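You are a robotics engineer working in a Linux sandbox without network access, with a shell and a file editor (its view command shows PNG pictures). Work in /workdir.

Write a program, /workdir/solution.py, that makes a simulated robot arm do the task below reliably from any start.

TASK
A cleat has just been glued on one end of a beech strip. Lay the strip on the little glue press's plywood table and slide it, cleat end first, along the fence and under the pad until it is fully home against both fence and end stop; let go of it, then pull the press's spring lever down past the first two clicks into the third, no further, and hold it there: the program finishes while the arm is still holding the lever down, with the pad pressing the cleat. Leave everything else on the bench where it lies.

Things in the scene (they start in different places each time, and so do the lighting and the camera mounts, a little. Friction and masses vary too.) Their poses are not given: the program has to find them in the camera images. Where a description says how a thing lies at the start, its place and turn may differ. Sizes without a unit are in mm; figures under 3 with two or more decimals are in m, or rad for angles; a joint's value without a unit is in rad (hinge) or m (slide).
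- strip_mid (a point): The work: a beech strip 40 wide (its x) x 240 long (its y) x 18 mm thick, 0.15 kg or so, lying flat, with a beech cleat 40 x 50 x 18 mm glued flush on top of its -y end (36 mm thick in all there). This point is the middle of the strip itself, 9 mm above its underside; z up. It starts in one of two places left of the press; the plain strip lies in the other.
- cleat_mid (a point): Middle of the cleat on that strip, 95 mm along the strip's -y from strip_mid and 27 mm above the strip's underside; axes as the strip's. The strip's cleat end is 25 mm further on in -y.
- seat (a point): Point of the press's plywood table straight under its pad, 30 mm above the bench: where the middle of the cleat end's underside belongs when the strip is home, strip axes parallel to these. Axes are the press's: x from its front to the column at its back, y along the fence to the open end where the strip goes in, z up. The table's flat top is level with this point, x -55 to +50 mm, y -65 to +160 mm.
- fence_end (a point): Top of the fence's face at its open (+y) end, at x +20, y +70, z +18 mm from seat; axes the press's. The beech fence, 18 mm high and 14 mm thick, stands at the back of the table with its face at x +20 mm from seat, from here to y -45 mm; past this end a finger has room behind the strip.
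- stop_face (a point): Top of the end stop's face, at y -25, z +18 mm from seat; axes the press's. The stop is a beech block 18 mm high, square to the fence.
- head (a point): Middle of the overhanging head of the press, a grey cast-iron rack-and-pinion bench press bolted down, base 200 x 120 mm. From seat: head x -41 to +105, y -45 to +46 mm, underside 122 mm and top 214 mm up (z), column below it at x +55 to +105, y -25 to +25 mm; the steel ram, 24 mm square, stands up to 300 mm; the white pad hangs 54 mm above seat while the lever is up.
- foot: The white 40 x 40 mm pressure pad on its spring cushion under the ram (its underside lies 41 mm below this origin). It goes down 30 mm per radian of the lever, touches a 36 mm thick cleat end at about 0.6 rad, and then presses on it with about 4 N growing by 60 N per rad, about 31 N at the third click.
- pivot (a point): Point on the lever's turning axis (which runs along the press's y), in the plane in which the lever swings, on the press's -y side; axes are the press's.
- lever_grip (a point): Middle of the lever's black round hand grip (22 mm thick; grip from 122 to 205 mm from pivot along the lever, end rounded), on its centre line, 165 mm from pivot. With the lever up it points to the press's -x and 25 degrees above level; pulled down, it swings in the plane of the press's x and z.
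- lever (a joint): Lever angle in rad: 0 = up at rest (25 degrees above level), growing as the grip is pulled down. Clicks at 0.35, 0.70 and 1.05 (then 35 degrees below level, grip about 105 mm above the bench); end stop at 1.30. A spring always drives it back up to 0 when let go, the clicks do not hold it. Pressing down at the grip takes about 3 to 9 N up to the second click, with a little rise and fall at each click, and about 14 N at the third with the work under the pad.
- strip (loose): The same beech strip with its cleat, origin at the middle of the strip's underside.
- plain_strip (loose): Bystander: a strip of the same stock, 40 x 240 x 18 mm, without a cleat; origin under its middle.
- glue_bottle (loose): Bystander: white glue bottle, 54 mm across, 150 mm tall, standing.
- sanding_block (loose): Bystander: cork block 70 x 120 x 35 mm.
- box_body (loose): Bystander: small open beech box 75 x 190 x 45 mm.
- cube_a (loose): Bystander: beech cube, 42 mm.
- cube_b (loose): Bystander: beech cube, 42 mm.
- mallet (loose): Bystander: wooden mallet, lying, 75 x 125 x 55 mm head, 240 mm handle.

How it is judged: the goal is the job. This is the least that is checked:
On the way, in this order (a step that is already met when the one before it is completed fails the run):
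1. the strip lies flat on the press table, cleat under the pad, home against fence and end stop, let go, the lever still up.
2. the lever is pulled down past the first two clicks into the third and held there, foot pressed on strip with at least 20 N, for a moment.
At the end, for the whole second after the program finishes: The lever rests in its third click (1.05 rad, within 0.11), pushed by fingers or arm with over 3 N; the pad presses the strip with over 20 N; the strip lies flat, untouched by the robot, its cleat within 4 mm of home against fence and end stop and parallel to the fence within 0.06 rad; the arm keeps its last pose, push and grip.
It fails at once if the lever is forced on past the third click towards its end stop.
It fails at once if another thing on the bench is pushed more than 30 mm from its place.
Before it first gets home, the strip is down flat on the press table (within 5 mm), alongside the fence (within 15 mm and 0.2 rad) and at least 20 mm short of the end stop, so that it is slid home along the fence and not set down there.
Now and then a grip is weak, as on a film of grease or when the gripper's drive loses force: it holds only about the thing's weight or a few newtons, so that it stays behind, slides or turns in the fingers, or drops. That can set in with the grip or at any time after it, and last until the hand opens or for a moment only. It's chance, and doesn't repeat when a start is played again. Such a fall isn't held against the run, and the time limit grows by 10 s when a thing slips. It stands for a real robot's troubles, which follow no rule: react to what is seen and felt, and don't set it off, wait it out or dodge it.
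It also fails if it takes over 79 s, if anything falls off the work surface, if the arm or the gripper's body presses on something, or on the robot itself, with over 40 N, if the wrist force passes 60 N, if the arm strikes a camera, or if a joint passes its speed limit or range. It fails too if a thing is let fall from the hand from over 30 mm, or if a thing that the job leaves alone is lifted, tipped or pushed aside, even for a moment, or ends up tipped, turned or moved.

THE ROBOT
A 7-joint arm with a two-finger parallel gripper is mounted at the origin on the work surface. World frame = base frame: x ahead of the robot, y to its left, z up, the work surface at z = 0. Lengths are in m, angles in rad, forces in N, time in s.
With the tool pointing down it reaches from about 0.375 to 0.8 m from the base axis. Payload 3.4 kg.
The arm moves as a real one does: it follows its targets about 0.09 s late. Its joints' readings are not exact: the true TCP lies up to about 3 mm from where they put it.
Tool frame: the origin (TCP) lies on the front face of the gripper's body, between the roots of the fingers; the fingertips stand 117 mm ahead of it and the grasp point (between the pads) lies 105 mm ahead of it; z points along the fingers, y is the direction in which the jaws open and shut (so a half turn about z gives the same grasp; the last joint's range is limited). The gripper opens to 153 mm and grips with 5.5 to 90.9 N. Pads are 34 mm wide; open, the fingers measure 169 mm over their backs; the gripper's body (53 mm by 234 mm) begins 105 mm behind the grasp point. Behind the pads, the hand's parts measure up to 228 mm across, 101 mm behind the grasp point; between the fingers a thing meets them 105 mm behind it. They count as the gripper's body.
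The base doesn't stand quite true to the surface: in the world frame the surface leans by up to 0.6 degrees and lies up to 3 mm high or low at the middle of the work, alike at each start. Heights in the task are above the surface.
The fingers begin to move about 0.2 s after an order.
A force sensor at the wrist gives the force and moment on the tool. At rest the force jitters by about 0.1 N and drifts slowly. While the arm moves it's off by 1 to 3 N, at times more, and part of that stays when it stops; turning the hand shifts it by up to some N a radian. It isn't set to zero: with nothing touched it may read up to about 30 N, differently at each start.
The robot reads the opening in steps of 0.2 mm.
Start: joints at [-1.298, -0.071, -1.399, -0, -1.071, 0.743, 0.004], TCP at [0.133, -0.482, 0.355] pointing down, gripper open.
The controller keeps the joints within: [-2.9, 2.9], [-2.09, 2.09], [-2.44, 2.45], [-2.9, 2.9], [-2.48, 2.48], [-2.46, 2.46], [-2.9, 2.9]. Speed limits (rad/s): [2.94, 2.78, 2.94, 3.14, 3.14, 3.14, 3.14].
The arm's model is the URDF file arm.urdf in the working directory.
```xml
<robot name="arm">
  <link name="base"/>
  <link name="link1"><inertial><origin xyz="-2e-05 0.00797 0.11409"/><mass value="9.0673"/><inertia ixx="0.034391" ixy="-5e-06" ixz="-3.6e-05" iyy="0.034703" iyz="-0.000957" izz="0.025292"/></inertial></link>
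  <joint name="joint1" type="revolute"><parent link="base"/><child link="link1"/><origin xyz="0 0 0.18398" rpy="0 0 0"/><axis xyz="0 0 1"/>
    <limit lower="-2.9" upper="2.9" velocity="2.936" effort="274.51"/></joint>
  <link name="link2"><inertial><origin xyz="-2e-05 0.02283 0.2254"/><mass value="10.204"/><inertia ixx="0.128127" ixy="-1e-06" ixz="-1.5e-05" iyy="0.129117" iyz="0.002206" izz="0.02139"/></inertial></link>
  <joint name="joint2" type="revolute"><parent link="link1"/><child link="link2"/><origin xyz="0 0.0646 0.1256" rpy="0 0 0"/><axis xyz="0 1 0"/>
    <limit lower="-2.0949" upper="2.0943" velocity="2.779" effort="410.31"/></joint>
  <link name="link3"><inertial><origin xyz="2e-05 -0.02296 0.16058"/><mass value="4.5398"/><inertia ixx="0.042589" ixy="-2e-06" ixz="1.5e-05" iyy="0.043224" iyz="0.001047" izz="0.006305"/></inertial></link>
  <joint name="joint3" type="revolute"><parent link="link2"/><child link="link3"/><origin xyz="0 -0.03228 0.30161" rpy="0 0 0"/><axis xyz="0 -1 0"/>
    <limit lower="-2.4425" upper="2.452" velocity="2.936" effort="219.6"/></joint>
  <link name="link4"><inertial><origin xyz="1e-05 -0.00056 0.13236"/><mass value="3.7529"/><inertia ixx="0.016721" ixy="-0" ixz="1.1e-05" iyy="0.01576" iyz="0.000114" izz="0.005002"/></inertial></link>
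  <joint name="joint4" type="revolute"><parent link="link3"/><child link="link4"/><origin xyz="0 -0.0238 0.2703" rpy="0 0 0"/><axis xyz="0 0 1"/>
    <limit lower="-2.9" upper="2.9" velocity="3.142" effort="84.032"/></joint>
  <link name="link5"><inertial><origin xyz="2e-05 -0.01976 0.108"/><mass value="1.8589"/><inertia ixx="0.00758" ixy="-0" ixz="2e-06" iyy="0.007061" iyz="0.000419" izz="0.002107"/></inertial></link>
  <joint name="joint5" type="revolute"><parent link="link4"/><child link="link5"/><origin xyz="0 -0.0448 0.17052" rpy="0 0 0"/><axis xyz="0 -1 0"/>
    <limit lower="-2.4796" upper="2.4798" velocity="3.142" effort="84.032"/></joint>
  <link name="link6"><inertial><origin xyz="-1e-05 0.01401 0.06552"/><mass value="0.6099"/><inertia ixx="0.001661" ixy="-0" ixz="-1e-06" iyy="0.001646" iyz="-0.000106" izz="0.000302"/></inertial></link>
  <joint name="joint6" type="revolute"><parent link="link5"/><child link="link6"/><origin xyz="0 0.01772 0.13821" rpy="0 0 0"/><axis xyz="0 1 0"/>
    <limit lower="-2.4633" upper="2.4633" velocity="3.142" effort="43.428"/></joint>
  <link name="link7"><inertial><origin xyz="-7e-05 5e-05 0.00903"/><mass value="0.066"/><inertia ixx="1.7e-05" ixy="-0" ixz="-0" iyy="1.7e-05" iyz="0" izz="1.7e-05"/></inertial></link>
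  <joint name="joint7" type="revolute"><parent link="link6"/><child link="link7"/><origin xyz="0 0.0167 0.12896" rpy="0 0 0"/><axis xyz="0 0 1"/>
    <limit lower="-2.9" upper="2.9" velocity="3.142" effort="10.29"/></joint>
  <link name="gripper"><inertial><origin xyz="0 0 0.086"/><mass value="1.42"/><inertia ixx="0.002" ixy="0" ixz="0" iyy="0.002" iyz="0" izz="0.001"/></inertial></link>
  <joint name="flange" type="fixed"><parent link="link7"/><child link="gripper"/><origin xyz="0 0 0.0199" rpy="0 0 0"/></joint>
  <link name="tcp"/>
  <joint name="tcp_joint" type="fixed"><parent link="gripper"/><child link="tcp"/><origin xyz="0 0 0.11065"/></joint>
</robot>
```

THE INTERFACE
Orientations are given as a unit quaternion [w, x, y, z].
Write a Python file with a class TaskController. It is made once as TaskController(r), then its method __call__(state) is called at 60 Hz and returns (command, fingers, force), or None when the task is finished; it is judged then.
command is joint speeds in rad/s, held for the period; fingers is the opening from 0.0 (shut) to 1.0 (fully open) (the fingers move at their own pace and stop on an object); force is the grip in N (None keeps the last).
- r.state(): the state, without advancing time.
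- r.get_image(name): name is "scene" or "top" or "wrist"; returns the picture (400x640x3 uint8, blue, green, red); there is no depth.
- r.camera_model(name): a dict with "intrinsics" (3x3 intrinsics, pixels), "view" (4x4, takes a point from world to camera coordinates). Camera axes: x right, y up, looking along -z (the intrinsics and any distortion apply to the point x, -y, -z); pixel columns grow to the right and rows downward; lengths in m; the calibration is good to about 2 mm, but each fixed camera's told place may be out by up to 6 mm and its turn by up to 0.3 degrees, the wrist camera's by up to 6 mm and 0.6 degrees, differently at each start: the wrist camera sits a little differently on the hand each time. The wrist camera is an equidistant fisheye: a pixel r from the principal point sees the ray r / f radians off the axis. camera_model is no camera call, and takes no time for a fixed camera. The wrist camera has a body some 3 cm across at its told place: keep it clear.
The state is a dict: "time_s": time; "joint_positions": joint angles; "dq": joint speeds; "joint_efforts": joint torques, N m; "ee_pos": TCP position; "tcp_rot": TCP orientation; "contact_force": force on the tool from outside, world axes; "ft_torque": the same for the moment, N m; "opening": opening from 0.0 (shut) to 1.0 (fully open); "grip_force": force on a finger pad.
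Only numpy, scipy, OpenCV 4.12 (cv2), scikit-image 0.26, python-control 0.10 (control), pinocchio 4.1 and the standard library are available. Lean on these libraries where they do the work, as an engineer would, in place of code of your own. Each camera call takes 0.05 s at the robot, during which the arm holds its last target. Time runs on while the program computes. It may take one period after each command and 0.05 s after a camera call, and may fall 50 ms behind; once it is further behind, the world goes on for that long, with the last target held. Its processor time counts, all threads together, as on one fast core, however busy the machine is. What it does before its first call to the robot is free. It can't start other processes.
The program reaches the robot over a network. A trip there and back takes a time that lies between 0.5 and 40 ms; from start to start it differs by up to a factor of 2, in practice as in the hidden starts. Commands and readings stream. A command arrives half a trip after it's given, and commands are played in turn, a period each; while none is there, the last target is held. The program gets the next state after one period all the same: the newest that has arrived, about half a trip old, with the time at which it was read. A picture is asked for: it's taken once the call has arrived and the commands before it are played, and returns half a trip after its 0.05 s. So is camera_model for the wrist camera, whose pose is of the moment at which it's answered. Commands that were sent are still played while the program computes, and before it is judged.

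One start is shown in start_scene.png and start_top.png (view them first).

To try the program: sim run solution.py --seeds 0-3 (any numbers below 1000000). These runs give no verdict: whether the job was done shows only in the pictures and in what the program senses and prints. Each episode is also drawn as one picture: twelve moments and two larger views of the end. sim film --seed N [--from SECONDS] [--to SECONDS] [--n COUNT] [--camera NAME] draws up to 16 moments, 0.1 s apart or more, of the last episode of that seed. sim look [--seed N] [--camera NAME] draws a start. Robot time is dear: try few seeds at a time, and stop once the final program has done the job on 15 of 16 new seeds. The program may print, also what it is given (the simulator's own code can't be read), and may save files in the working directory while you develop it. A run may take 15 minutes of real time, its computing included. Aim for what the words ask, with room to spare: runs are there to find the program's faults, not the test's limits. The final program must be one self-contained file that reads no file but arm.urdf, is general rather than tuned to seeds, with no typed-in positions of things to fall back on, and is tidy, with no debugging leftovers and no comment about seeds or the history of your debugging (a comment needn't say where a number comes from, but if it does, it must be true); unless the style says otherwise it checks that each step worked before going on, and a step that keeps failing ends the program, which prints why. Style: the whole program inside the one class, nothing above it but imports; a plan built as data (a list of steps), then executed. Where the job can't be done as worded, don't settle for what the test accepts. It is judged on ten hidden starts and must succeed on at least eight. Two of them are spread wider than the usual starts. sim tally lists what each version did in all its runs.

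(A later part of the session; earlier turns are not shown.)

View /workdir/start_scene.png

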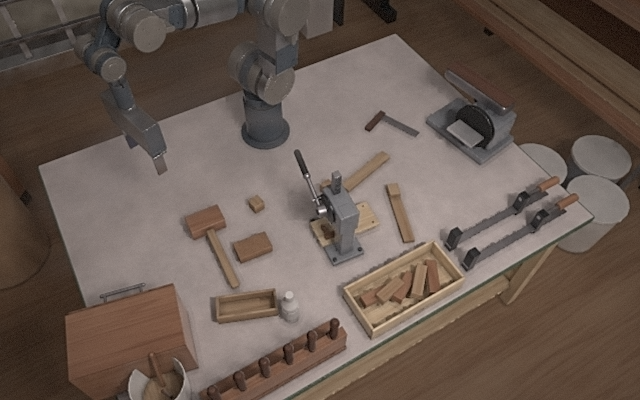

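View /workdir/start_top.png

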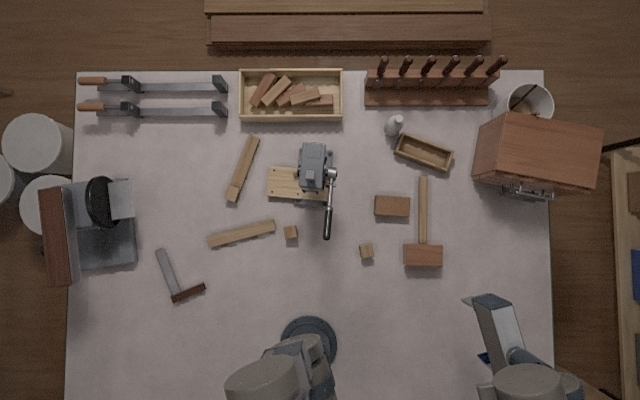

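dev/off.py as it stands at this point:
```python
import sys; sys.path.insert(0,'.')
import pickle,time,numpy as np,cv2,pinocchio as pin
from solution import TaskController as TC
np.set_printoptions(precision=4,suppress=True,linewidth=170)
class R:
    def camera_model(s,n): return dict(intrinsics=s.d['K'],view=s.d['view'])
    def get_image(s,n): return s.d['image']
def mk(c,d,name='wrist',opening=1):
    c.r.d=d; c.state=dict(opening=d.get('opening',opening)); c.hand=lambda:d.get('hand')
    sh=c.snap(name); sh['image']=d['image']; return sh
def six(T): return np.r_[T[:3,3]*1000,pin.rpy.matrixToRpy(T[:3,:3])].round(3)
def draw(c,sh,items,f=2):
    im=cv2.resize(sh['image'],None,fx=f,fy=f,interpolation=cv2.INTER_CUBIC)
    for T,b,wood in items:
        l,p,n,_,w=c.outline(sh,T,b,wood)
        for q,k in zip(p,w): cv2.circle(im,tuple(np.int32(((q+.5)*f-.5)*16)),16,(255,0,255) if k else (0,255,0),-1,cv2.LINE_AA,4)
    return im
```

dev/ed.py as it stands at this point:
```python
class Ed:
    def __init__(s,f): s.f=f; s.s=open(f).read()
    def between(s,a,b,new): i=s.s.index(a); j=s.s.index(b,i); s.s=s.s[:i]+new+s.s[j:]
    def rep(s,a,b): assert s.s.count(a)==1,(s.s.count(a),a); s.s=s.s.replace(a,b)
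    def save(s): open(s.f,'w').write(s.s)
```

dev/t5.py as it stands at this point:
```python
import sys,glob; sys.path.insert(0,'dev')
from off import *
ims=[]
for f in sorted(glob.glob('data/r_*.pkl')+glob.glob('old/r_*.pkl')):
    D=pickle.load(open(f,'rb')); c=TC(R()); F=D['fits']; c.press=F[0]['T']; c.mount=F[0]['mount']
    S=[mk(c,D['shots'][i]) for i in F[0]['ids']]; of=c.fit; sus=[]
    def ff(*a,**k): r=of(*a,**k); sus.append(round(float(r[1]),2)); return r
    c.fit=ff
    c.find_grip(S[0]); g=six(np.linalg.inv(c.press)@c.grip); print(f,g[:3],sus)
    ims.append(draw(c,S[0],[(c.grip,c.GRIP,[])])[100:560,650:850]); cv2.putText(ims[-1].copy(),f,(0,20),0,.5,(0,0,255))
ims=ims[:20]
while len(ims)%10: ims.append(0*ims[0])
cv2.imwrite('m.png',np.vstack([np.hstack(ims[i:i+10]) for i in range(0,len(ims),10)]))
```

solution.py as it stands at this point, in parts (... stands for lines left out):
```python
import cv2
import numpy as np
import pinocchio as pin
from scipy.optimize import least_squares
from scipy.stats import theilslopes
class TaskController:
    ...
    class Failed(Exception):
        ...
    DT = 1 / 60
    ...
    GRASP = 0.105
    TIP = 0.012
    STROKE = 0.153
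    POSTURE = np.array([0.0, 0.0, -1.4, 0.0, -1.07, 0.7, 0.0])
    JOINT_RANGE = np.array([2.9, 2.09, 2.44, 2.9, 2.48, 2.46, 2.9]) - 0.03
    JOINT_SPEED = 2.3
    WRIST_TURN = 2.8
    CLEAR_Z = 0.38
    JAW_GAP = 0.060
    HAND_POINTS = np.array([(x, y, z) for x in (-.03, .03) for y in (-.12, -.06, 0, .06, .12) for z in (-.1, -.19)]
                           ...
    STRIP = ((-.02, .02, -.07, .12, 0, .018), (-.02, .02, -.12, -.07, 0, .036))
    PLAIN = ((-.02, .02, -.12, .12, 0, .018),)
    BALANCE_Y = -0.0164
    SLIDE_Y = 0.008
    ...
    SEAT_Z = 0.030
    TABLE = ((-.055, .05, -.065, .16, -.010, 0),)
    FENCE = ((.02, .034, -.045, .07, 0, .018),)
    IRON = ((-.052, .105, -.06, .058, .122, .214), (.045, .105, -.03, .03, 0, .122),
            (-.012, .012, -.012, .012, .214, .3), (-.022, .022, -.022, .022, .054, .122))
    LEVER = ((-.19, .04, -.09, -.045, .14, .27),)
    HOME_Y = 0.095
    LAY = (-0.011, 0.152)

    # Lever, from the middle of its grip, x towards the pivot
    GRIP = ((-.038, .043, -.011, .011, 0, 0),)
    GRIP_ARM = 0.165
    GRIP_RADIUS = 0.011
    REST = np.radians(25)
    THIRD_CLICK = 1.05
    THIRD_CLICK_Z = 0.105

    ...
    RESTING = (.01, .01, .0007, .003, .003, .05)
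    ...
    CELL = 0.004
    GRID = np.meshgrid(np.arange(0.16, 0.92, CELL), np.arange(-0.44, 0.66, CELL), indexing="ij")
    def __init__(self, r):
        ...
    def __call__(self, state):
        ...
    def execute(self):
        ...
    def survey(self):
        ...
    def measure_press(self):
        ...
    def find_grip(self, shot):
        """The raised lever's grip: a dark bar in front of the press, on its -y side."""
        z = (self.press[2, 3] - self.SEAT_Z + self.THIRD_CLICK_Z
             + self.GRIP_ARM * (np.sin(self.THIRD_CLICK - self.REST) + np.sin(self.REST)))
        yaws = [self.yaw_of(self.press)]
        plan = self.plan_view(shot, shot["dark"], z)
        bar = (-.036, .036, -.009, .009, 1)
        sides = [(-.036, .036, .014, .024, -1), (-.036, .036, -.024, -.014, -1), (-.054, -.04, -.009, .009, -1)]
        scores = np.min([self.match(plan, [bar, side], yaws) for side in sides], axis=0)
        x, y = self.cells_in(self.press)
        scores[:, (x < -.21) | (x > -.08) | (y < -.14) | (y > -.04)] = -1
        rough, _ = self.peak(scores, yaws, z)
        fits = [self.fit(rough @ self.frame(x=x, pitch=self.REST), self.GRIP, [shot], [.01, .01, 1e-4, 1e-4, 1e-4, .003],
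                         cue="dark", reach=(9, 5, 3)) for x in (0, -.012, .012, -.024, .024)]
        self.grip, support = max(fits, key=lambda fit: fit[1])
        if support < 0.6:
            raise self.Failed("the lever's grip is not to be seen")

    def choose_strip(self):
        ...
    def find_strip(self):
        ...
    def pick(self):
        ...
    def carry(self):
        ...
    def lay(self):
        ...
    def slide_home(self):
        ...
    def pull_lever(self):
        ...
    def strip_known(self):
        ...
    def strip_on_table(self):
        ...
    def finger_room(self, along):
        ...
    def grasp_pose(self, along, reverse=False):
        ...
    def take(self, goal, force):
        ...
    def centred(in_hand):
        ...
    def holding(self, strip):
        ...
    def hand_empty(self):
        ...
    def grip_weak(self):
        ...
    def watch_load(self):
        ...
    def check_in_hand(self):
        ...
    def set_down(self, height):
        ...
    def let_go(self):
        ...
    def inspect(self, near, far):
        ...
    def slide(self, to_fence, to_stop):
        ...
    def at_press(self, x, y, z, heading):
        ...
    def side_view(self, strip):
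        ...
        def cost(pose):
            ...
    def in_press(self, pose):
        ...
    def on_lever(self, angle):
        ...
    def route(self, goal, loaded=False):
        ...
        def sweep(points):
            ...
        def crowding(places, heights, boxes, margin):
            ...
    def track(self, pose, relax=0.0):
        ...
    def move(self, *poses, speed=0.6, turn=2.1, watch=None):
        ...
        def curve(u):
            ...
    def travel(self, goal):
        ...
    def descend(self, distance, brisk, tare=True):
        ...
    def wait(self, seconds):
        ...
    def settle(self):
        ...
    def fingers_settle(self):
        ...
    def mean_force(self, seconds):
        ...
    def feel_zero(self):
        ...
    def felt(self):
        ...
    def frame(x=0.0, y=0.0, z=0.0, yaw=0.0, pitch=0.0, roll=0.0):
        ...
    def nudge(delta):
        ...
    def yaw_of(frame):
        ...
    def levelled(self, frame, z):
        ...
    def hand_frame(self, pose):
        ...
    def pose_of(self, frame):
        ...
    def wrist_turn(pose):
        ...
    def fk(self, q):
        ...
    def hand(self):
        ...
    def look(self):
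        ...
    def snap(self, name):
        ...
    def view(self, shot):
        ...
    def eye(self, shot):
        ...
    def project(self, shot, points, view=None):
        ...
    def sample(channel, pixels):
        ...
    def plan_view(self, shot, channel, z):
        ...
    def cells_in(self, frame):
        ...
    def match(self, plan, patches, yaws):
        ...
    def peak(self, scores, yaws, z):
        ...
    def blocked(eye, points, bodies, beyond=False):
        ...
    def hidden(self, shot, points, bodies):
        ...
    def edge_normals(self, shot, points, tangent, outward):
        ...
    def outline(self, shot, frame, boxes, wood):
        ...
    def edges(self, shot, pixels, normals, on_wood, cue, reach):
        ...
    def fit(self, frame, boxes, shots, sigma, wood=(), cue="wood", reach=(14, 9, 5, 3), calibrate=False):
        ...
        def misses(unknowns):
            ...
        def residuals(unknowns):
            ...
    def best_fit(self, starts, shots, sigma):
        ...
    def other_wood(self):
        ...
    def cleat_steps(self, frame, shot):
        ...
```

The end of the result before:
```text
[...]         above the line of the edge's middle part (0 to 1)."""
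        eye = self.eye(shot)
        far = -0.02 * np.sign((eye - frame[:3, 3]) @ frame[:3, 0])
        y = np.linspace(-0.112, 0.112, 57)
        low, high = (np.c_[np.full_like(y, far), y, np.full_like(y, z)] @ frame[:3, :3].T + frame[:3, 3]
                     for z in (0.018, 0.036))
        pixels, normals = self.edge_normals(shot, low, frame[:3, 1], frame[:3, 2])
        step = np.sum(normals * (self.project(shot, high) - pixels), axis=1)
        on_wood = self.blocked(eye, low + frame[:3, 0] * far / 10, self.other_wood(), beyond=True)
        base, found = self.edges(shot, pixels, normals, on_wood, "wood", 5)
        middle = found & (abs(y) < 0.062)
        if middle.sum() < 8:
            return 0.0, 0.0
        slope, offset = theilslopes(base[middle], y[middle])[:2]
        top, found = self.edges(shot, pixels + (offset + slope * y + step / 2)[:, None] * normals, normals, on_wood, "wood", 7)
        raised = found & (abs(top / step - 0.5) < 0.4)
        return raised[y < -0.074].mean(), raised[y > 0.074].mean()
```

```bash
cd /workdir; cat > dev/t6.py <<'E'
import sys; sys.path.insert(0,'dev')
from off import *
out=[]
for f in ('548','600'):
    D=pickle.load(open(f'data/p1_{f}.pkl','rb')); c=TC(R()); p=D['press']; c.press=c.frame(p[0],p[1],.03,p[2])
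    S=[mk(c,D[k],opening=.45 if k=='low' else 1) for k in ('lever','front','high','table','low')]
    c.press,s=c.fit(c.press,c.TABLE,S,c.RESTING,calibrate=True); row=[]
    for sh,(x,y,w,h) in ((S[0],(160,160,260,110)),(S[1],(320,0,110,260)),(S[2],(290,215,150,110))):
        im=cv2.resize(sh['image'],None,fx=4,fy=4,interpolation=cv2.INTER_CUBIC)
        for px,col in((.0125,(0,0,255)),(.024,(0,255,0))):
            P=np.array([(px,-.08,.17,1),(px,.06,.17,1)])@c.press.T; uv=(c.project(sh,np.linspace(P[0,:3],P[1,:3],20))+.5)*4
            cv2.polylines(im,[np.int32(uv)],False,col,1,cv2.LINE_AA)
            for r in(.122,.205,.216):
                P=np.array([(px-r*np.cos(c.REST),yy,.17+r*np.sin(c.REST),1) for yy in((-.075,-.06) if px<.02 else(-.06,-.045))])@c.press.T
                cv2.polylines(im,[np.int32((c.project(sh,P[:,:3])+.5)*4)],False,col,1,cv2.LINE_AA)
        im=im[4*y:4*(y+h),4*x:4*(x+w)]; row.append(im if w>h else np.rot90(im))
    out+= [np.hstack([row[0],row[2]]),np.hstack([row[1],0*row[2]])]
cv2.imwrite('m.png',np.vstack(out))
E
python3 dev/t6.py
```

View /workdir/m.png

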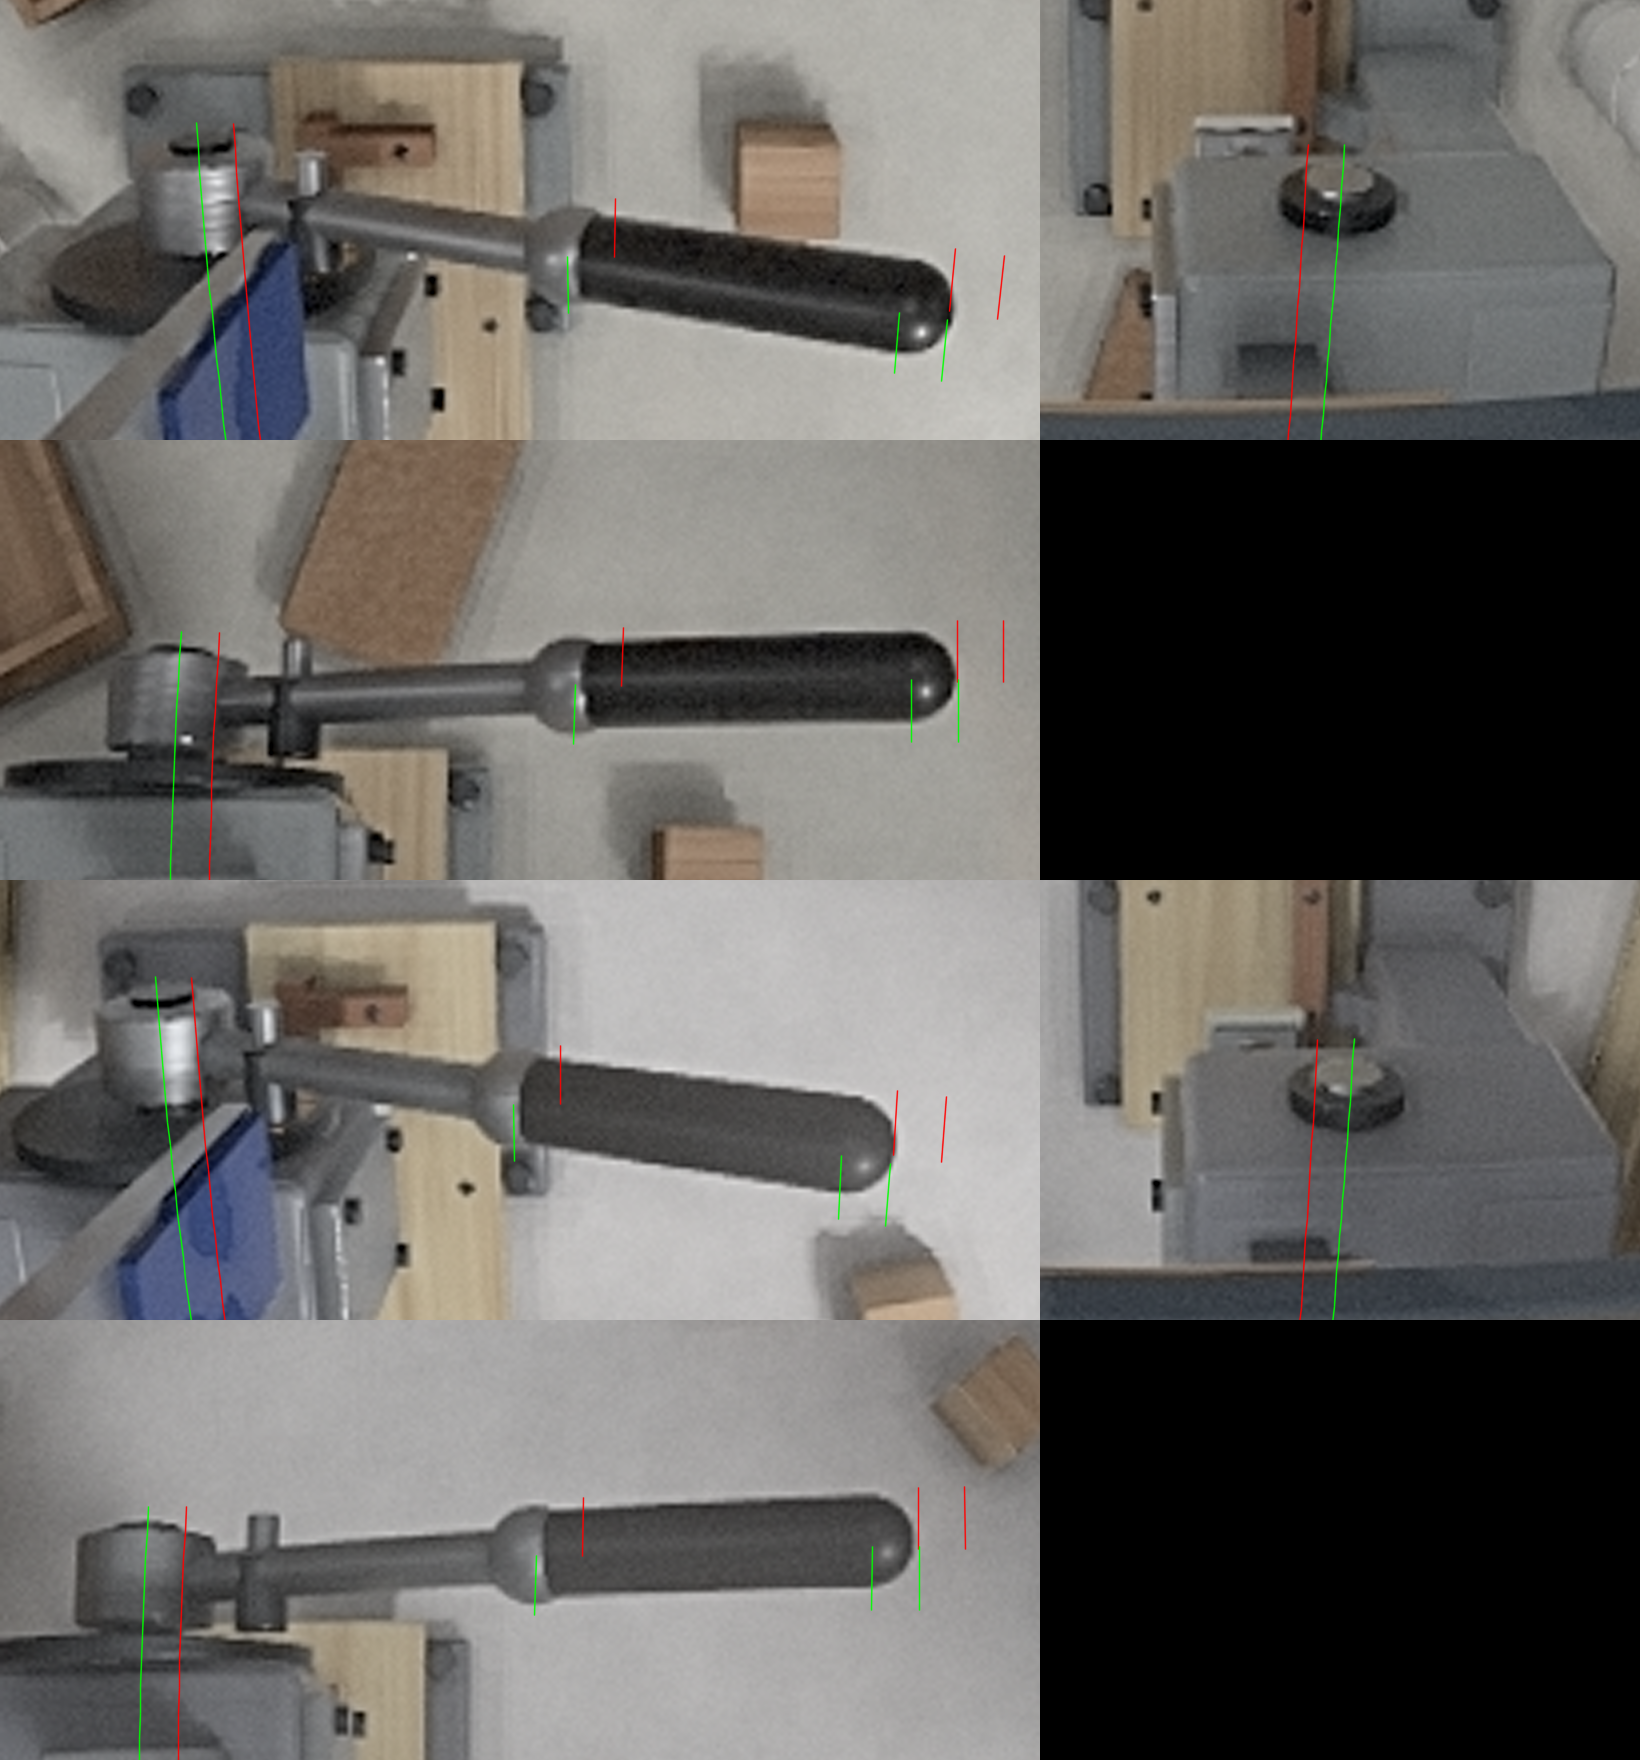

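```bash
cd /workdir; python3 - <<'E'
import sys; sys.path.insert(0,'dev')
from ed import Ed
e=Ed('solution.py')
e.rep("    GRIP = ((-.038, .043, -.011, .011, 0, 0),)","    GRIP = ((-.05, .04, -.011, .011, 0, 0),)")
e.rep("# Lever, from the middle of its grip, x towards the pivot","# Lever, from the middle of its grip, x towards the pivot; GRIP is the black part with its rounded end")
e.rep("bar = (-.036, .036, -.009, .009, 1)","bar = (-.046, .036, -.009, .009, 1)")
e.rep("[(-.036, .036, .014, .024, -1), (-.036, .036, -.024, -.014, -1), (-.054, -.04, -.009, .009, -1)]","[(-.046, .036, .014, .024, -1), (-.046, .036, -.024, -.014, -1), (-.066, -.052, -.009, .009, -1)]")
e.rep("(x < -.21) | (x > -.08)","(x < -.19) | (x > -.07)")
e.save()
E
python3 dev/t5.py; sim run dev/dbg.py --seeds 14,24 | tee log.txt | grep -v drawn; T=$(grep -o 'tag [0-9_-]*' log.txt | cut -c5-); python3 dev/lev.py $T; sed -n 285,630p solution.py
```

View /workdir/m.png

```text
data/r_539_-47.pkl [-124.331  -61.173  237.543] [0.91, 0.64, 0.91, 0.53, 0.8]
data/r_557_-26.pkl [-123.887  -58.007  243.223] [0.91, 0.69, 0.92, 0.62, 0.77]
data/r_570_39.pkl [-123.838  -59.208  238.337] [0.92, 0.66, 0.82, 0.55, 0.81]
data/r_585_-100.pkl [-123.117  -61.513  241.51 ] [0.9, 0.58, 0.91, 0.53, 0.81]
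data/r_607_-171.pkl [-124.135  -59.535  239.573] [0.82, 0.61, 0.9, 0.54, 0.77]
data/r_619_-124.pkl [-121.635  -57.059  237.117] [0.92, 0.65, 0.91, 0.57, 0.81]
data/r_620_-25.pkl [-123.786  -57.996  241.879] [0.9, 0.62, 0.91, 0.51, 0.83]
data/r_625_-99.pkl [-123.264  -60.748  238.583] [0.86, 0.68, 0.76, 0.57, 0.72]
old/r_516_-190.pkl [-123.191  -59.492  237.226] [0.91, 0.69, 0.91, 0.56, 0.82]
old/r_525_-59.pkl [-124.269  -56.469  242.286] [0.87, 0.64, 0.87, 0.52, 0.75]
old/r_535_-103.pkl [-121.045  -59.59   242.778] [0.91, 0.65, 0.92, 0.54, 0.82]
old/r_541_-204.pkl [-124.892  -60.43   238.169] [0.89, 0.69, 0.78, 0.56, 0.75]
old/r_542_-72.pkl [-124.385  -61.359  236.982] [0.89, 0.62, 0.89, 0.52, 0.79]
old/r_558_-28.pkl [-125.498  -57.071  239.353] [0.9, 0.65, 0.84, 0.64, 0.62]
old/r_564_27.pkl [-123.231  -61.457  242.377] [0.89, 0.62, 0.91, 0.52, 0.82]
old/r_568_34.pkl [-123.313  -56.562  242.621] [0.86, 0.63, 0.87, 0.54, 0.74]
old/r_577_-82.pkl [-122.211  -57.013  242.751] [0.89, 0.66, 0.9, 0.52, 0.82]
old/r_590_-110.pkl [-121.566  -59.993  239.646] [0.87, 0.66, 0.8, 0.61, 0.73]
old/r_601_24.pkl [-122.953  -60.175  238.412] [0.88, 0.63, 0.78, 0.52, 0.7]
seed 14: ran (48.5 s, 0.62 s of it while the program computed)
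  peaks (forces smoothed over 0.04 s; joint_speed as a share of its limit): {'wrist_N': 14.51, 'joint_speed': 0.66}
  printed:
    [0.0] survey
    [0.1] measure press
        fit 0.87 [ 0.671 -2.981 -0.052 -0.019]  grip [-123.095  -61.411  241.474] 0.91
    [5.1] choose strip
        su 0.88    su 0.71    steps [0. 0.]    steps [0. 1.]    su 0.88[8.4] pick
        down True 26.9 of 33.0 off 0.0 pitch -0.0
        best [0.95] in press [-61.953 331.649  24.607  -0.053  -0.002  -3.095] shift [-0.652  1.846 -0.052]
    [16.8] carry
        best [0.93] in press [ -9.914 151.659  23.754  -0.035  -0.002  -0.002] shift [-0.354  0.109 -0.035]
    [21.0] lay
        down True 20.9 of 33.0 off -3.1 pitch -0.0
        down True 0.4 of 10.1 off -3.1 pitch -0.0
        best [0.85 0.84 0.84] in press [ -9.814 152.922  -0.219   0.      0.      0.005]
    [26.2] slide home
        down True 23.5 of 33.0 off -3.1 pitch -0.0
        slide 5.6 s, hand [  0.517 103.137  12.182] F [-3.521  4.379  0.041] grip 39.9
        best [0.8  0.8  0.56 0.53 0.56 0.48 0.49] in press [ 1.487 96.072 -0.027  0.     0.    -0.002]
    [38.9] pull lever
    Done: the strip is home and the lever is held in its third click.
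    tag 585_-100 mount [ 1.455 -2.005 -2.262  0.001  0.003  0.002]
seed 24: ran (58.03 s, 0.53 s of it while the program computed)
  peaks (forces smoothed over 0.04 s; joint_speed as a share of its limit): {'wrist_N': 14.65, 'joint_speed': 0.66}
  printed:
    [0.0] survey
    [0.1] measure press
        fit 0.86 [ 1.743 -6.003 -0.045 -0.001]  grip [-121.203  -58.803  242.807] 0.9
    [4.9] choose strip
        su 0.82    su 0.59    steps [0. 0.]    steps [1. 0.]    su 0.78[8.6] pick
        down True 26.8 of 33.0 off 0.0 pitch -0.0
        best [0.96] in press [-130.219  507.284   22.866    0.076    0.       1.731] shift [1.707 0.106 0.075]
    [17.1] carry
        best [0.96] in press [ -9.031 155.27   24.401  -0.     -0.001  -0.001] shift [ 2.615  0.897 -0.   ]
    [20.9] lay
        down True 24.0 of 33.0 off -3.1 pitch -0.0
        best [0.63 0.82 0.63] in press [-11.34  156.122  -0.077  -0.      0.     -0.005]
    [25.7] slide home
        down True 23.4 of 33.0 off -3.1 pitch -0.0
        slide 5.4 s, hand [ -1.365 103.613  12.291] F [-3.636  4.115 -0.093] grip 39.9
        best [0.67 0.68 0.43 0.43 0.43 0.46 0.46] in press [-1.144 95.912  0.001 -0.     0.    -0.029]
    38.4 s, slide home: the cleat is 4.0 mm from home and 0.029 rad askew
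    [38.4] slide home
        down True 23.6 of 33.0 off -3.0 pitch -0.0
        slide 1.9 s, hand [ -2.092 103.799  12.64 ] F [-3.444  4.175 -1.526] grip 39.9
        best [0.91 0.9  0.47] in press [ 0.18  96.001 -0.046 -0.     0.     0.004]
    [47.9] pull lever
    Done: the strip is home and the lever is held in its third click.
    tag 523_-205 mount [-4.258  4.227 -2.318  0.006  0.008  0.002]
2 run
585_-100 first 0.007 peaks [0.1  0.46 0.8 ] dips [0.25 0.61 0.94] end 1.042 N 12.8 along -3.6 r 0.1671
523_-205 first 0.018 peaks [0.11 0.46 0.81] dips [0.27 0.6  0.95] end 1.043 N 12.7 along -7.0 r 0.1677

    def slide_home(self):
        """Take the strip behind the fence's end, bring it to the fence and along it to the stop."""
        x, y, _ = self.in_press(self.strip[:3, 3])
        yield from self.take(self.grasp_pose(self.SLIDE_Y), 40.0)
        square = self.holding(self.press @ self.frame(min(x, -0.003), max(y, self.HOME_Y + 0.006), 0))
        square[2], square[4:] = self.pose[2], 0
        yield from self.move(square, speed=0.07, turn=0.4)
        yield from self.slide(-min(x, -0.003), max(y - self.HOME_Y, 0.006))
        reached = self.in_press((self.hand() @ self.in_hand)[:3, 3])[1]
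        yield from self.let_go()
        yield from self.inspect(min(reached, y), y)
        if not self.strip_on_table():
            raise self.Failed("the strip is not lying on the press table")
        cleat = np.linalg.inv(self.press) @ self.strip @ self.frame(y=-self.HOME_Y)
        gap, skew = np.hypot(*cleat[:2, 3]), abs(self.yaw_of(cleat))
        if gap > 0.003 or skew > 0.035:
            raise self.Failed(f"the cleat is {1000 * gap:.1f} mm from home and {skew:.3f} rad askew")

    def pull_lever(self):
        """Push the grip down its arc with the shut fingertips and stay there."""
        self.fingers, self.force = 0.0, 40.0
        above = self.on_lever(-0.12)
        # The force reading depends on how the hand leans, so it is zeroed with the lean it will end in.
        yield from self.travel(np.r_[above[:2], above[2] + 0.05, self.on_lever(self.THIRD_CLICK)[3:]])
        yield from self.feel_zero()
        yield from self.move(above, speed=0.18)
        angle, ticks = -0.12, round(3.6 / self.DT)
        for u in np.arange(1, ticks + 1) / ticks:
            if np.linalg.norm(self.felt()) > 35:
                break
            angle = -0.12 + (self.THIRD_CLICK + 0.12) * u * u * (3 - 2 * u)
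            yield self.track(self.on_lever(angle), 0.01 * np.sin(np.pi * u))
        yield from self.settle()
        push = np.linalg.norm((yield from self.mean_force(0.3)) - self.zero)
        lag = np.linalg.norm(self.hand()[:3, 3] - self.on_lever(self.THIRD_CLICK)[:3])
        if push < 7 or lag > 0.01:
            for back in np.linspace(angle, -0.12, round(2.5 / self.DT)):
                yield self.track(self.on_lever(back))
            yield from self.move(above + [0, 0, 0.05, 0, 0, 0])
            raise self.Failed(f"the lever answers with {push:.0f} N at {angle:.2f} rad")

    # ------------------------------------------------------------------ handling the strip

    def strip_known(self):
        return self.strip is not None

    def strip_on_table(self):
        if self.strip is None:
            return False
        seen = np.linalg.inv(self.press) @ self.strip
        return (-0.05 < seen[0, 3] < 0.015 and seen[1, 3] < 0.178 and abs(seen[2, 3]) < 0.008
                and seen[2, 2] > np.cos(0.07) and abs(self.yaw_of(seen)) < 0.3)

    def finger_room(self, along):
        """Gap, as far as it matters, between the plain strip and open fingers at a place along the strip."""
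        reach = self.JAW_GAP / 2 + 0.01
        corners = np.array([(side * x, along + y, 0, 1) for side in (-1, 1) for x in (0.02, reach) for y in (-.017, .017)])
        local = corners @ (np.linalg.inv(self.plain) @ self.strip).T
        return np.clip(np.max(np.abs(local[:, :2]) - [0.02, 0.12], axis=1).min(), 0, 0.004)

    def grasp_pose(self, along, reverse=False):
        """Hand pose across the strip, fingertips level with its underside.

        The wrist camera goes to the tail's side. Where the last joint cannot turn that far, the hand
        is reversed and leans towards the tail, so that the camera still clears the press's head.
        """
        heading, lean = (np.pi / 2, 0.25) if reverse else (-np.pi / 2, 0.0)
        height = self.TIP * np.cos(lean) + 0.017 * np.sin(lean)
        pose = self.pose_of(self.strip @ self.hand_frame([0, along, height, heading, lean, 0]))
        pose[5] = 0
        return pose

    def take(self, goal, force):
        """Lower the open fingers beside the strip until they feel what it lies on, and close them."""
        strip, self.strip, self.trail = self.strip, None, [goal[:2]]
        up = np.array([0, 0, 1, 0, 0, 0])
        doubt = 0.009
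        expected = goal + up * self.touch_offset
        self.fingers = self.JAW_GAP / self.STROKE
        yield from self.travel(expected + up * 0.06)
        yield from self.move(expected + up * 0.024, speed=0.18)
        touched = yield from self.descend(0.024 + doubt, 0.021 if self.touch_offset else 0.018)
        early = self.hand()[2, 3] - expected[2]
        if touched and early > doubt + 0.002:
            yield from self.move(self.pose + up * 0.03)
            raise self.Failed("the fingers landed on something beside the strip")
        if touched and abs(strip[2, 1]) < 0.02:
            self.touch_offset += early
        yield from self.move(self.pose + up * (0.002 if touched else doubt))
        self.fingers, self.force = 0.0, force
        yield from self.fingers_settle()
        self.in_hand = self.centred(np.linalg.inv(self.hand_frame(goal + up * 0.002)) @ strip)
        width = self.state["opening"] * self.STROKE
        if abs(width - 0.04) > 0.005:
            yield from self.let_go()
            raise self.Failed(f"the fingers closed to {1000 * width:.0f} mm, not on the strip's width")

    @staticmethod
    def centred(in_hand):
        """The strip's frame in the hand once the pads have squared and centred it."""
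        along, frame = in_hand[:3, 1] * [1, 0, 1], in_hand.copy()
        frame[:3, 0] = [0, np.sign(in_hand[1, 0]), 0]
        frame[:3, 1] = along / np.linalg.norm(along)
        frame[:3, 2] = np.cross(frame[:3, 0], frame[:3, 1])
        frame[1, 3] = 0
        return frame

    def holding(self, strip):
        """Hand pose that brings the held strip to a frame."""
        return self.pose_of(strip @ np.linalg.inv(self.in_hand)) + [0, 0, self.touch_offset, 0, 0, 0]

    def hand_empty(self):
        return self.state["opening"] * self.STROKE < 0.033

    def grip_weak(self):
        return self.state["grip_force"] < 0.4 * self.force

    def watch_load(self):
        """Note where the strip has been taken; true once it has left the fingers."""
        if np.linalg.norm(self.pose[:2] - self.trail[-1]) > 0.03:
            self.trail.append(self.pose[:2])
        return self.hand_empty()

    def check_in_hand(self):
        """What is wrong with the way the strip sits in the fingers, if anything. A slide is allowed for."""
        shot = yield from self.look()
        if self.hand_empty():
            return "the strip slipped from the fingers"
        held = shot["hand"] @ self.in_hand
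        sigma = [.004, .01, .003, .1, .01, .02]
        seen, support = self.best_fit([held], [shot], sigma)
        if support < 0.7:
            seen, support = self.best_fit([held @ self.frame(y=y) for y in (-0.012, 0.012)], [shot], sigma)
        shift = np.linalg.inv(held) @ seen
        if support < 0.7 or abs(shift[2, 1]) > 0.1 or abs(shift[2, 3]) > 0.008:
            return "the strip has slipped in the fingers"
        if abs(shift[1, 3]) > 0.006:
            self.in_hand = self.in_hand @ self.frame(y=shift[1, 3])
        return None

    def set_down(self, height):
        """Lower the strip by about a height until it is borne, and let go."""
        floor = self.pose[2] - height
        if not self.hand_empty():
            yield from self.descend(height + 0.007, height - 0.005)
            left = self.pose[2] - floor
            if left > 0.005:
                # One end is down first: a light grip lets the strip turn level on the rest of the way.
                self.force = 6.0
                yield from self.descend(left + 0.005, 0, tare=False)
        yield from self.let_go()

    def let_go(self):
        self.fingers = self.JAW_GAP / self.STROKE
        yield from self.fingers_settle()
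        yield from self.move(self.pose + [0, 0, 0.04, 0, 0, 0], speed=0.2)

    def inspect(self, near, far):
        """Measure the strip on the table, its middle thought to be between two distances from the seat.

        The table is measured in the same picture, so that the camera's errors cancel.
        """
        yield from self.travel(self.at_press(-.005, .115, .14, 1.5 * np.pi))
        shot = yield from self.look()
        self.press, _ = self.fit(self.press, self.TABLE, [shot], [.002, .002, 1e-4, 1e-4, 1e-4, .002], reach=(5, 3))
        starts = [self.press @ self.frame(-0.005, y) for y in np.arange(near - 0.012, far + 0.02, 0.014)]
        strip, support = self.best_fit(starts, [shot], self.RESTING)
        self.strip = strip if support > 0.55 else None

    def slide(self, to_fence, to_stop):
        """Bear lightly on the fence, keep the strip's weight on the table, and move in until the stop is felt."""
        axes = self.press[:3, :3]
        start, shift = self.pose, np.zeros(3)
        force, on_fence, on_stop = np.zeros(3), False, False
        for _ in range(round(10 / self.DT)):
            force += 0.3 * (self.felt() @ axes - force)
            on_fence = on_fence or (force[0] < -2.5 and shift[0] > to_fence - 0.003) or shift[0] > to_fence + 0.005
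            on_stop = on_stop or (force[1] > 6 and -shift[1] > to_stop - 0.008) or force[1] > 15
            if self.grip_weak() or -shift[1] > to_stop + 0.006 or (on_stop and force[1] < 4.5):
                return
            inwards = 0 if not on_fence else -0.002 if on_stop else 0.025 if -shift[1] < to_stop - 0.008 else 0.007
            across = 0.012 if shift[0] < to_fence - 0.003 and force[0] > -6 else 0.0013 * (3.5 + force[0])
            shift += np.array([max(across, -0.006), -inwards, np.clip(0.0004 * force[2], -0.002, 0.004)]) * self.DT
            shift[0], shift[2] = min(shift[0], to_fence + 0.006), np.clip(shift[2], -0.002, 0.0025)
            yield self.track(start + np.r_[axes @ shift, 0, 0, 0])

    # ------------------------------------------------------------------ places

    def at_press(self, x, y, z, heading):
        """Upright hand pose given in the press's axes."""
        return np.r_[(self.press @ [x, y, z, 1])[:3], heading + self.yaw_of(self.press), 0, 0]

    def side_view(self, strip):
        """The handiest pose from which the wrist camera sees a strip aslant, so that a cleat stands out."""
        def cost(pose):
            reach = np.hypot(*pose[:2])
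            awkward = (max(0, 0.42 - reach) + max(0, reach - 0.72) + max(0, pose[1] - 0.5)
                       + max(0, 0.2 - self.in_press(pose)[1]) + max(0, abs(self.wrist_turn(pose)) - 2.6))
            return 50 * awkward + 10 * (np.linalg.norm(pose - self.pose) < 0.01) + max(np.linalg.norm(pose[:3] - self.pose[:3]) / 0.3, abs(pose[3] - self.pose[3]))

        level = self.levelled(strip, 0)
        pose = min((self.pose_of(level @ self.hand_frame([side, way * 0.088, 0.23, way * np.pi / 2, 0, 0]))
                    for side in (-0.24, -0.19, 0.19, 0.24) for way in (-1, 1)), key=cost)
        if self.in_press(pose)[1] < 0.2:
            pose[2] = self.CLEAR_Z
        return pose

    def in_press(self, pose):
        return (pose[:3] - self.press[:3, 3]) @ self.press[:3, :3]

    def on_lever(self, angle):
        """Hand pose with the fingertips on the grip at a lever angle, leaning so as to clear the press's head."""
        pivot = self.grip @ self.frame(x=self.GRIP_ARM)
        contact = pivot @ self.frame(pitch=-angle) @ [-self.GRIP_ARM, 0, self.GRIP_RADIUS, 1]
        pose = np.r_[contact[:3], self.yaw_of(self.press) + np.pi / 2, 0, 0.15 - 0.53 * angle]
        pose[:3] -= self.TIP * self.hand_frame(pose)[:3, 2]
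        pose[2] += self.touch_offset
        return pose

    def route(self, goal, loaded=False):
        """Control pose of a short curve to a goal that keeps clear of the press.

        With the strip in hand the curve stays low and passes over as little else as it can.
        """
        start = self.pose
        top = max(start[2], goal[2])
        if loaded:
            grid = np.arange(.3, .75, .04), np.arange(-.05, .55, .04), [top]
        else:
            x, y = (start[:2] + goal[:2]) / 2
            grid = [x - .1, x], y + np.array([0, .1, .2, .35]), [top, top + .1, top + .25, top + .4]
        x, y, z, share = (values.ravel() for values in np.meshgrid(*grid, np.linspace(0, 1, 5)))
        control = start + share[:, None] * (goal - start)
        control[:, :3] = np.c_[x, y, z]
        u = np.linspace(0, 1, 24)[1:-1, None, None]
        path = (1 - u) ** 2 * start + 2 * u * (1 - u) * control + u * u * goal

        def sweep(points):
            """Plan places (complex) and heights that points of the hand take along each curve."""
            lean = self.hand_frame([0, 0, 0, 0, *(start[4:] + goal[4:]) / 2])[:3, :3]
            x, y, z = lean @ points.T
            return path[..., :1] + 1j * path[..., 1:2] + np.exp(1j * path[..., 3:4]) * (x + 1j * y), path[..., 2:3] + z

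        def crowding(places, heights, boxes, margin):
            local = (places - complex(*self.press[:2, 3])) * np.exp(-1j * self.yaw_of(self.press))
            x, y, z = local.real, local.imag, heights - self.press[2, 3]
            gaps = [np.maximum.reduce([x0 - x, x - x1, y0 - y, y - y1, z0 - z, z - z1]).min(axis=(0, 2))
                    for x0, x1, y0, y1, z0, z1 in boxes]
            return np.maximum(margin - np.min(gaps, axis=0), 0)

        length = np.linalg.norm(np.diff(path[..., :3], axis=0), axis=2).sum(axis=0)
        reach = np.hypot(path[..., 0], path[..., 1])
        cramped = np.maximum(np.maximum(0.36 - reach, np.hypot(reach, path[..., 2] + 0.055) - 0.82), 0).max(axis=0)
        twisted = np.maximum(np.abs(self.wrist_turn(path.T)) - self.WRIST_TURN, 0).max(axis=1)
        cost = (0.1 * length + 0.01 * abs(share - 0.5) + 2 * cramped + 2 * twisted
                + 20 * crowding(*sweep(self.HAND_POINTS), self.IRON + self.LEVER, 0.025))
        if loaded:
            edges = np.array([(x, y, 0.034 * (y < -0.07), 1) for x in (-.024, .024) for y in np.linspace(-.125, .125, 9)])
            places, heights = sweep((edges @ self.in_hand.T)[:, :3])
            cells = tuple(np.clip((value - grid[0, 0]) / self.CELL, 0, size - 1).astype(int)
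                          for value, grid, size in zip((places.real, places.imag), self.GRID, self.clutter.shape))
            x, y = self.cells_in(self.press)
            # The press table is a good place to be over; far back on the bench, things stand tall.
            weight = np.where(self.GRID[0] > 0.78, 10, (y > 0.172) | (x < -0.07) | (x > 0.02))
            cost += (self.clutter * weight)[cells].mean(axis=(0, 2)) + 20 * crowding(places, heights, self.IRON, 0.006)
        return control[cost.argmin()]

    # ------------------------------------------------------------------ motion

    def track(self, pose, relax=0.0):
        """Joint speeds that take the arm's target to a hand pose.

        The spare freedom keeps the elbow from folding up and, by "relax", eases the arm towards its posture.
        """
        goal, q = self.hand_frame(pose), self.q
        wish = (self.POSTURE - q) * [0, 1, 1, 1, 1, 1, 0] * relax
        wish[2] += 0.1 * max(0.0, -2.0 - q[2])
        for pull in (wish, np.zeros(7)):
            now = self.fk(q)
            jac = pin.computeFrameJacobian(self.model, self.data, q, self.tcp, pin.LOCAL_WORLD_ALIGNED).copy()
            jac[:3] -= pin.skew(self.GRASP * now[:3, 2]) @ jac[3:]
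            error = np.r_[goal[:3, 3] - now[:3, 3], pin.log3(goal[:3, :3] @ now[:3, :3].T)]
            q = q + pull + jac.T @ np.linalg.solve(jac @ jac.T + 1e-5 * np.eye(6), error - jac @ pull)
        speeds = (np.clip(q, -self.JOINT_RANGE, self.JOINT_RANGE) - self.q) / self.DT
        speeds /= max(1.0, np.abs(speeds).max() / self.JOINT_SPEED)
        self.q = self.q + speeds * self.DT
        self.pose = np.array(pose, float)
        return speeds

    def move(self, *poses, speed=0.6, turn=2.1, watch=None):
        """Minimum-jerk move to the last pose; a pose before it is the control point of a curve.

        It ends early if watch() turns true.
        """
        start, goal = self.pose, np.array(poses[-1], float)
        control = np.array(poses[0], float) if len(poses) > 1 else (start + goal) / 2

        def curve(u):
            s = u ** 3 * (10 - 15 * u + 6 * u * u)
            return (1 - s) ** 2 * start + 2 * s * (1 - s) * control + s * s * goal

        path = curve(np.linspace(0, 1, 31)[:, None])
        pace = 30 * np.linalg.norm(np.diff(path[:, :3], axis=0), axis=1)
        swing = 30 * np.abs(np.diff([self.wrist_turn(path.T), 1.3 * np.arctan2(path[:, 1], path[:, 0]),
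                                     2 * path[:, 4], 2 * path[:, 5]])).max()
        duration = max(pace.max() / speed, swing / turn, np.sqrt(2.7 * pace.max()), np.sqrt(swing / 2), 0.2)
        ticks = int(duration / self.DT) + 1
        for u in np.arange(1, ticks + 1) / ticks:
            yield self.track(curve(u), 0.03 * np.sin(np.pi * u) ** 2 * min(1, pace.mean() / 0.2))
            if watch and watch():
                return

    def travel(self, goal):
        goal = np.array(goal, float)
        if not np.allclose(goal, self.pose):
            yield from self.move(self.route(goal), goal)

    def descend(self, distance, brisk, tare=True):
        """Go down, briskly at first, until something bears the hand, then ease off. Tells whether it did."""
        if tare:
            yield from self.feel_zero()
        start = self.pose[2]
        while self.felt()[2] < 4.5:
            gone = start - self.pose[2]
            if gone > distance:
                return False
            yield self.track(self.pose - [0, 0, (0.018 if gone < brisk else 0.008) * self.DT, 0, 0, 0])
        for _ in range(round(0.8 / self.DT)):
            if self.felt()[2] < 3:
                break
            yield self.track(self.pose + [0, 0, 0.0004 * self.felt()[2] * self.DT, 0, 0, 0])
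        return True

    def wait(self, seconds):
        for _ in range(round(seconds / self.DT)):
            yield np.zeros(7)

    def settle(self):
        yield from self.wait(0.12)
        still = 0
        for speeds in self.wait(0.6):
            still = still + 1 if np.abs(self.state["dq"]).max() < 0.015 else 0
            if still > 3:
                return
            yield speeds
```

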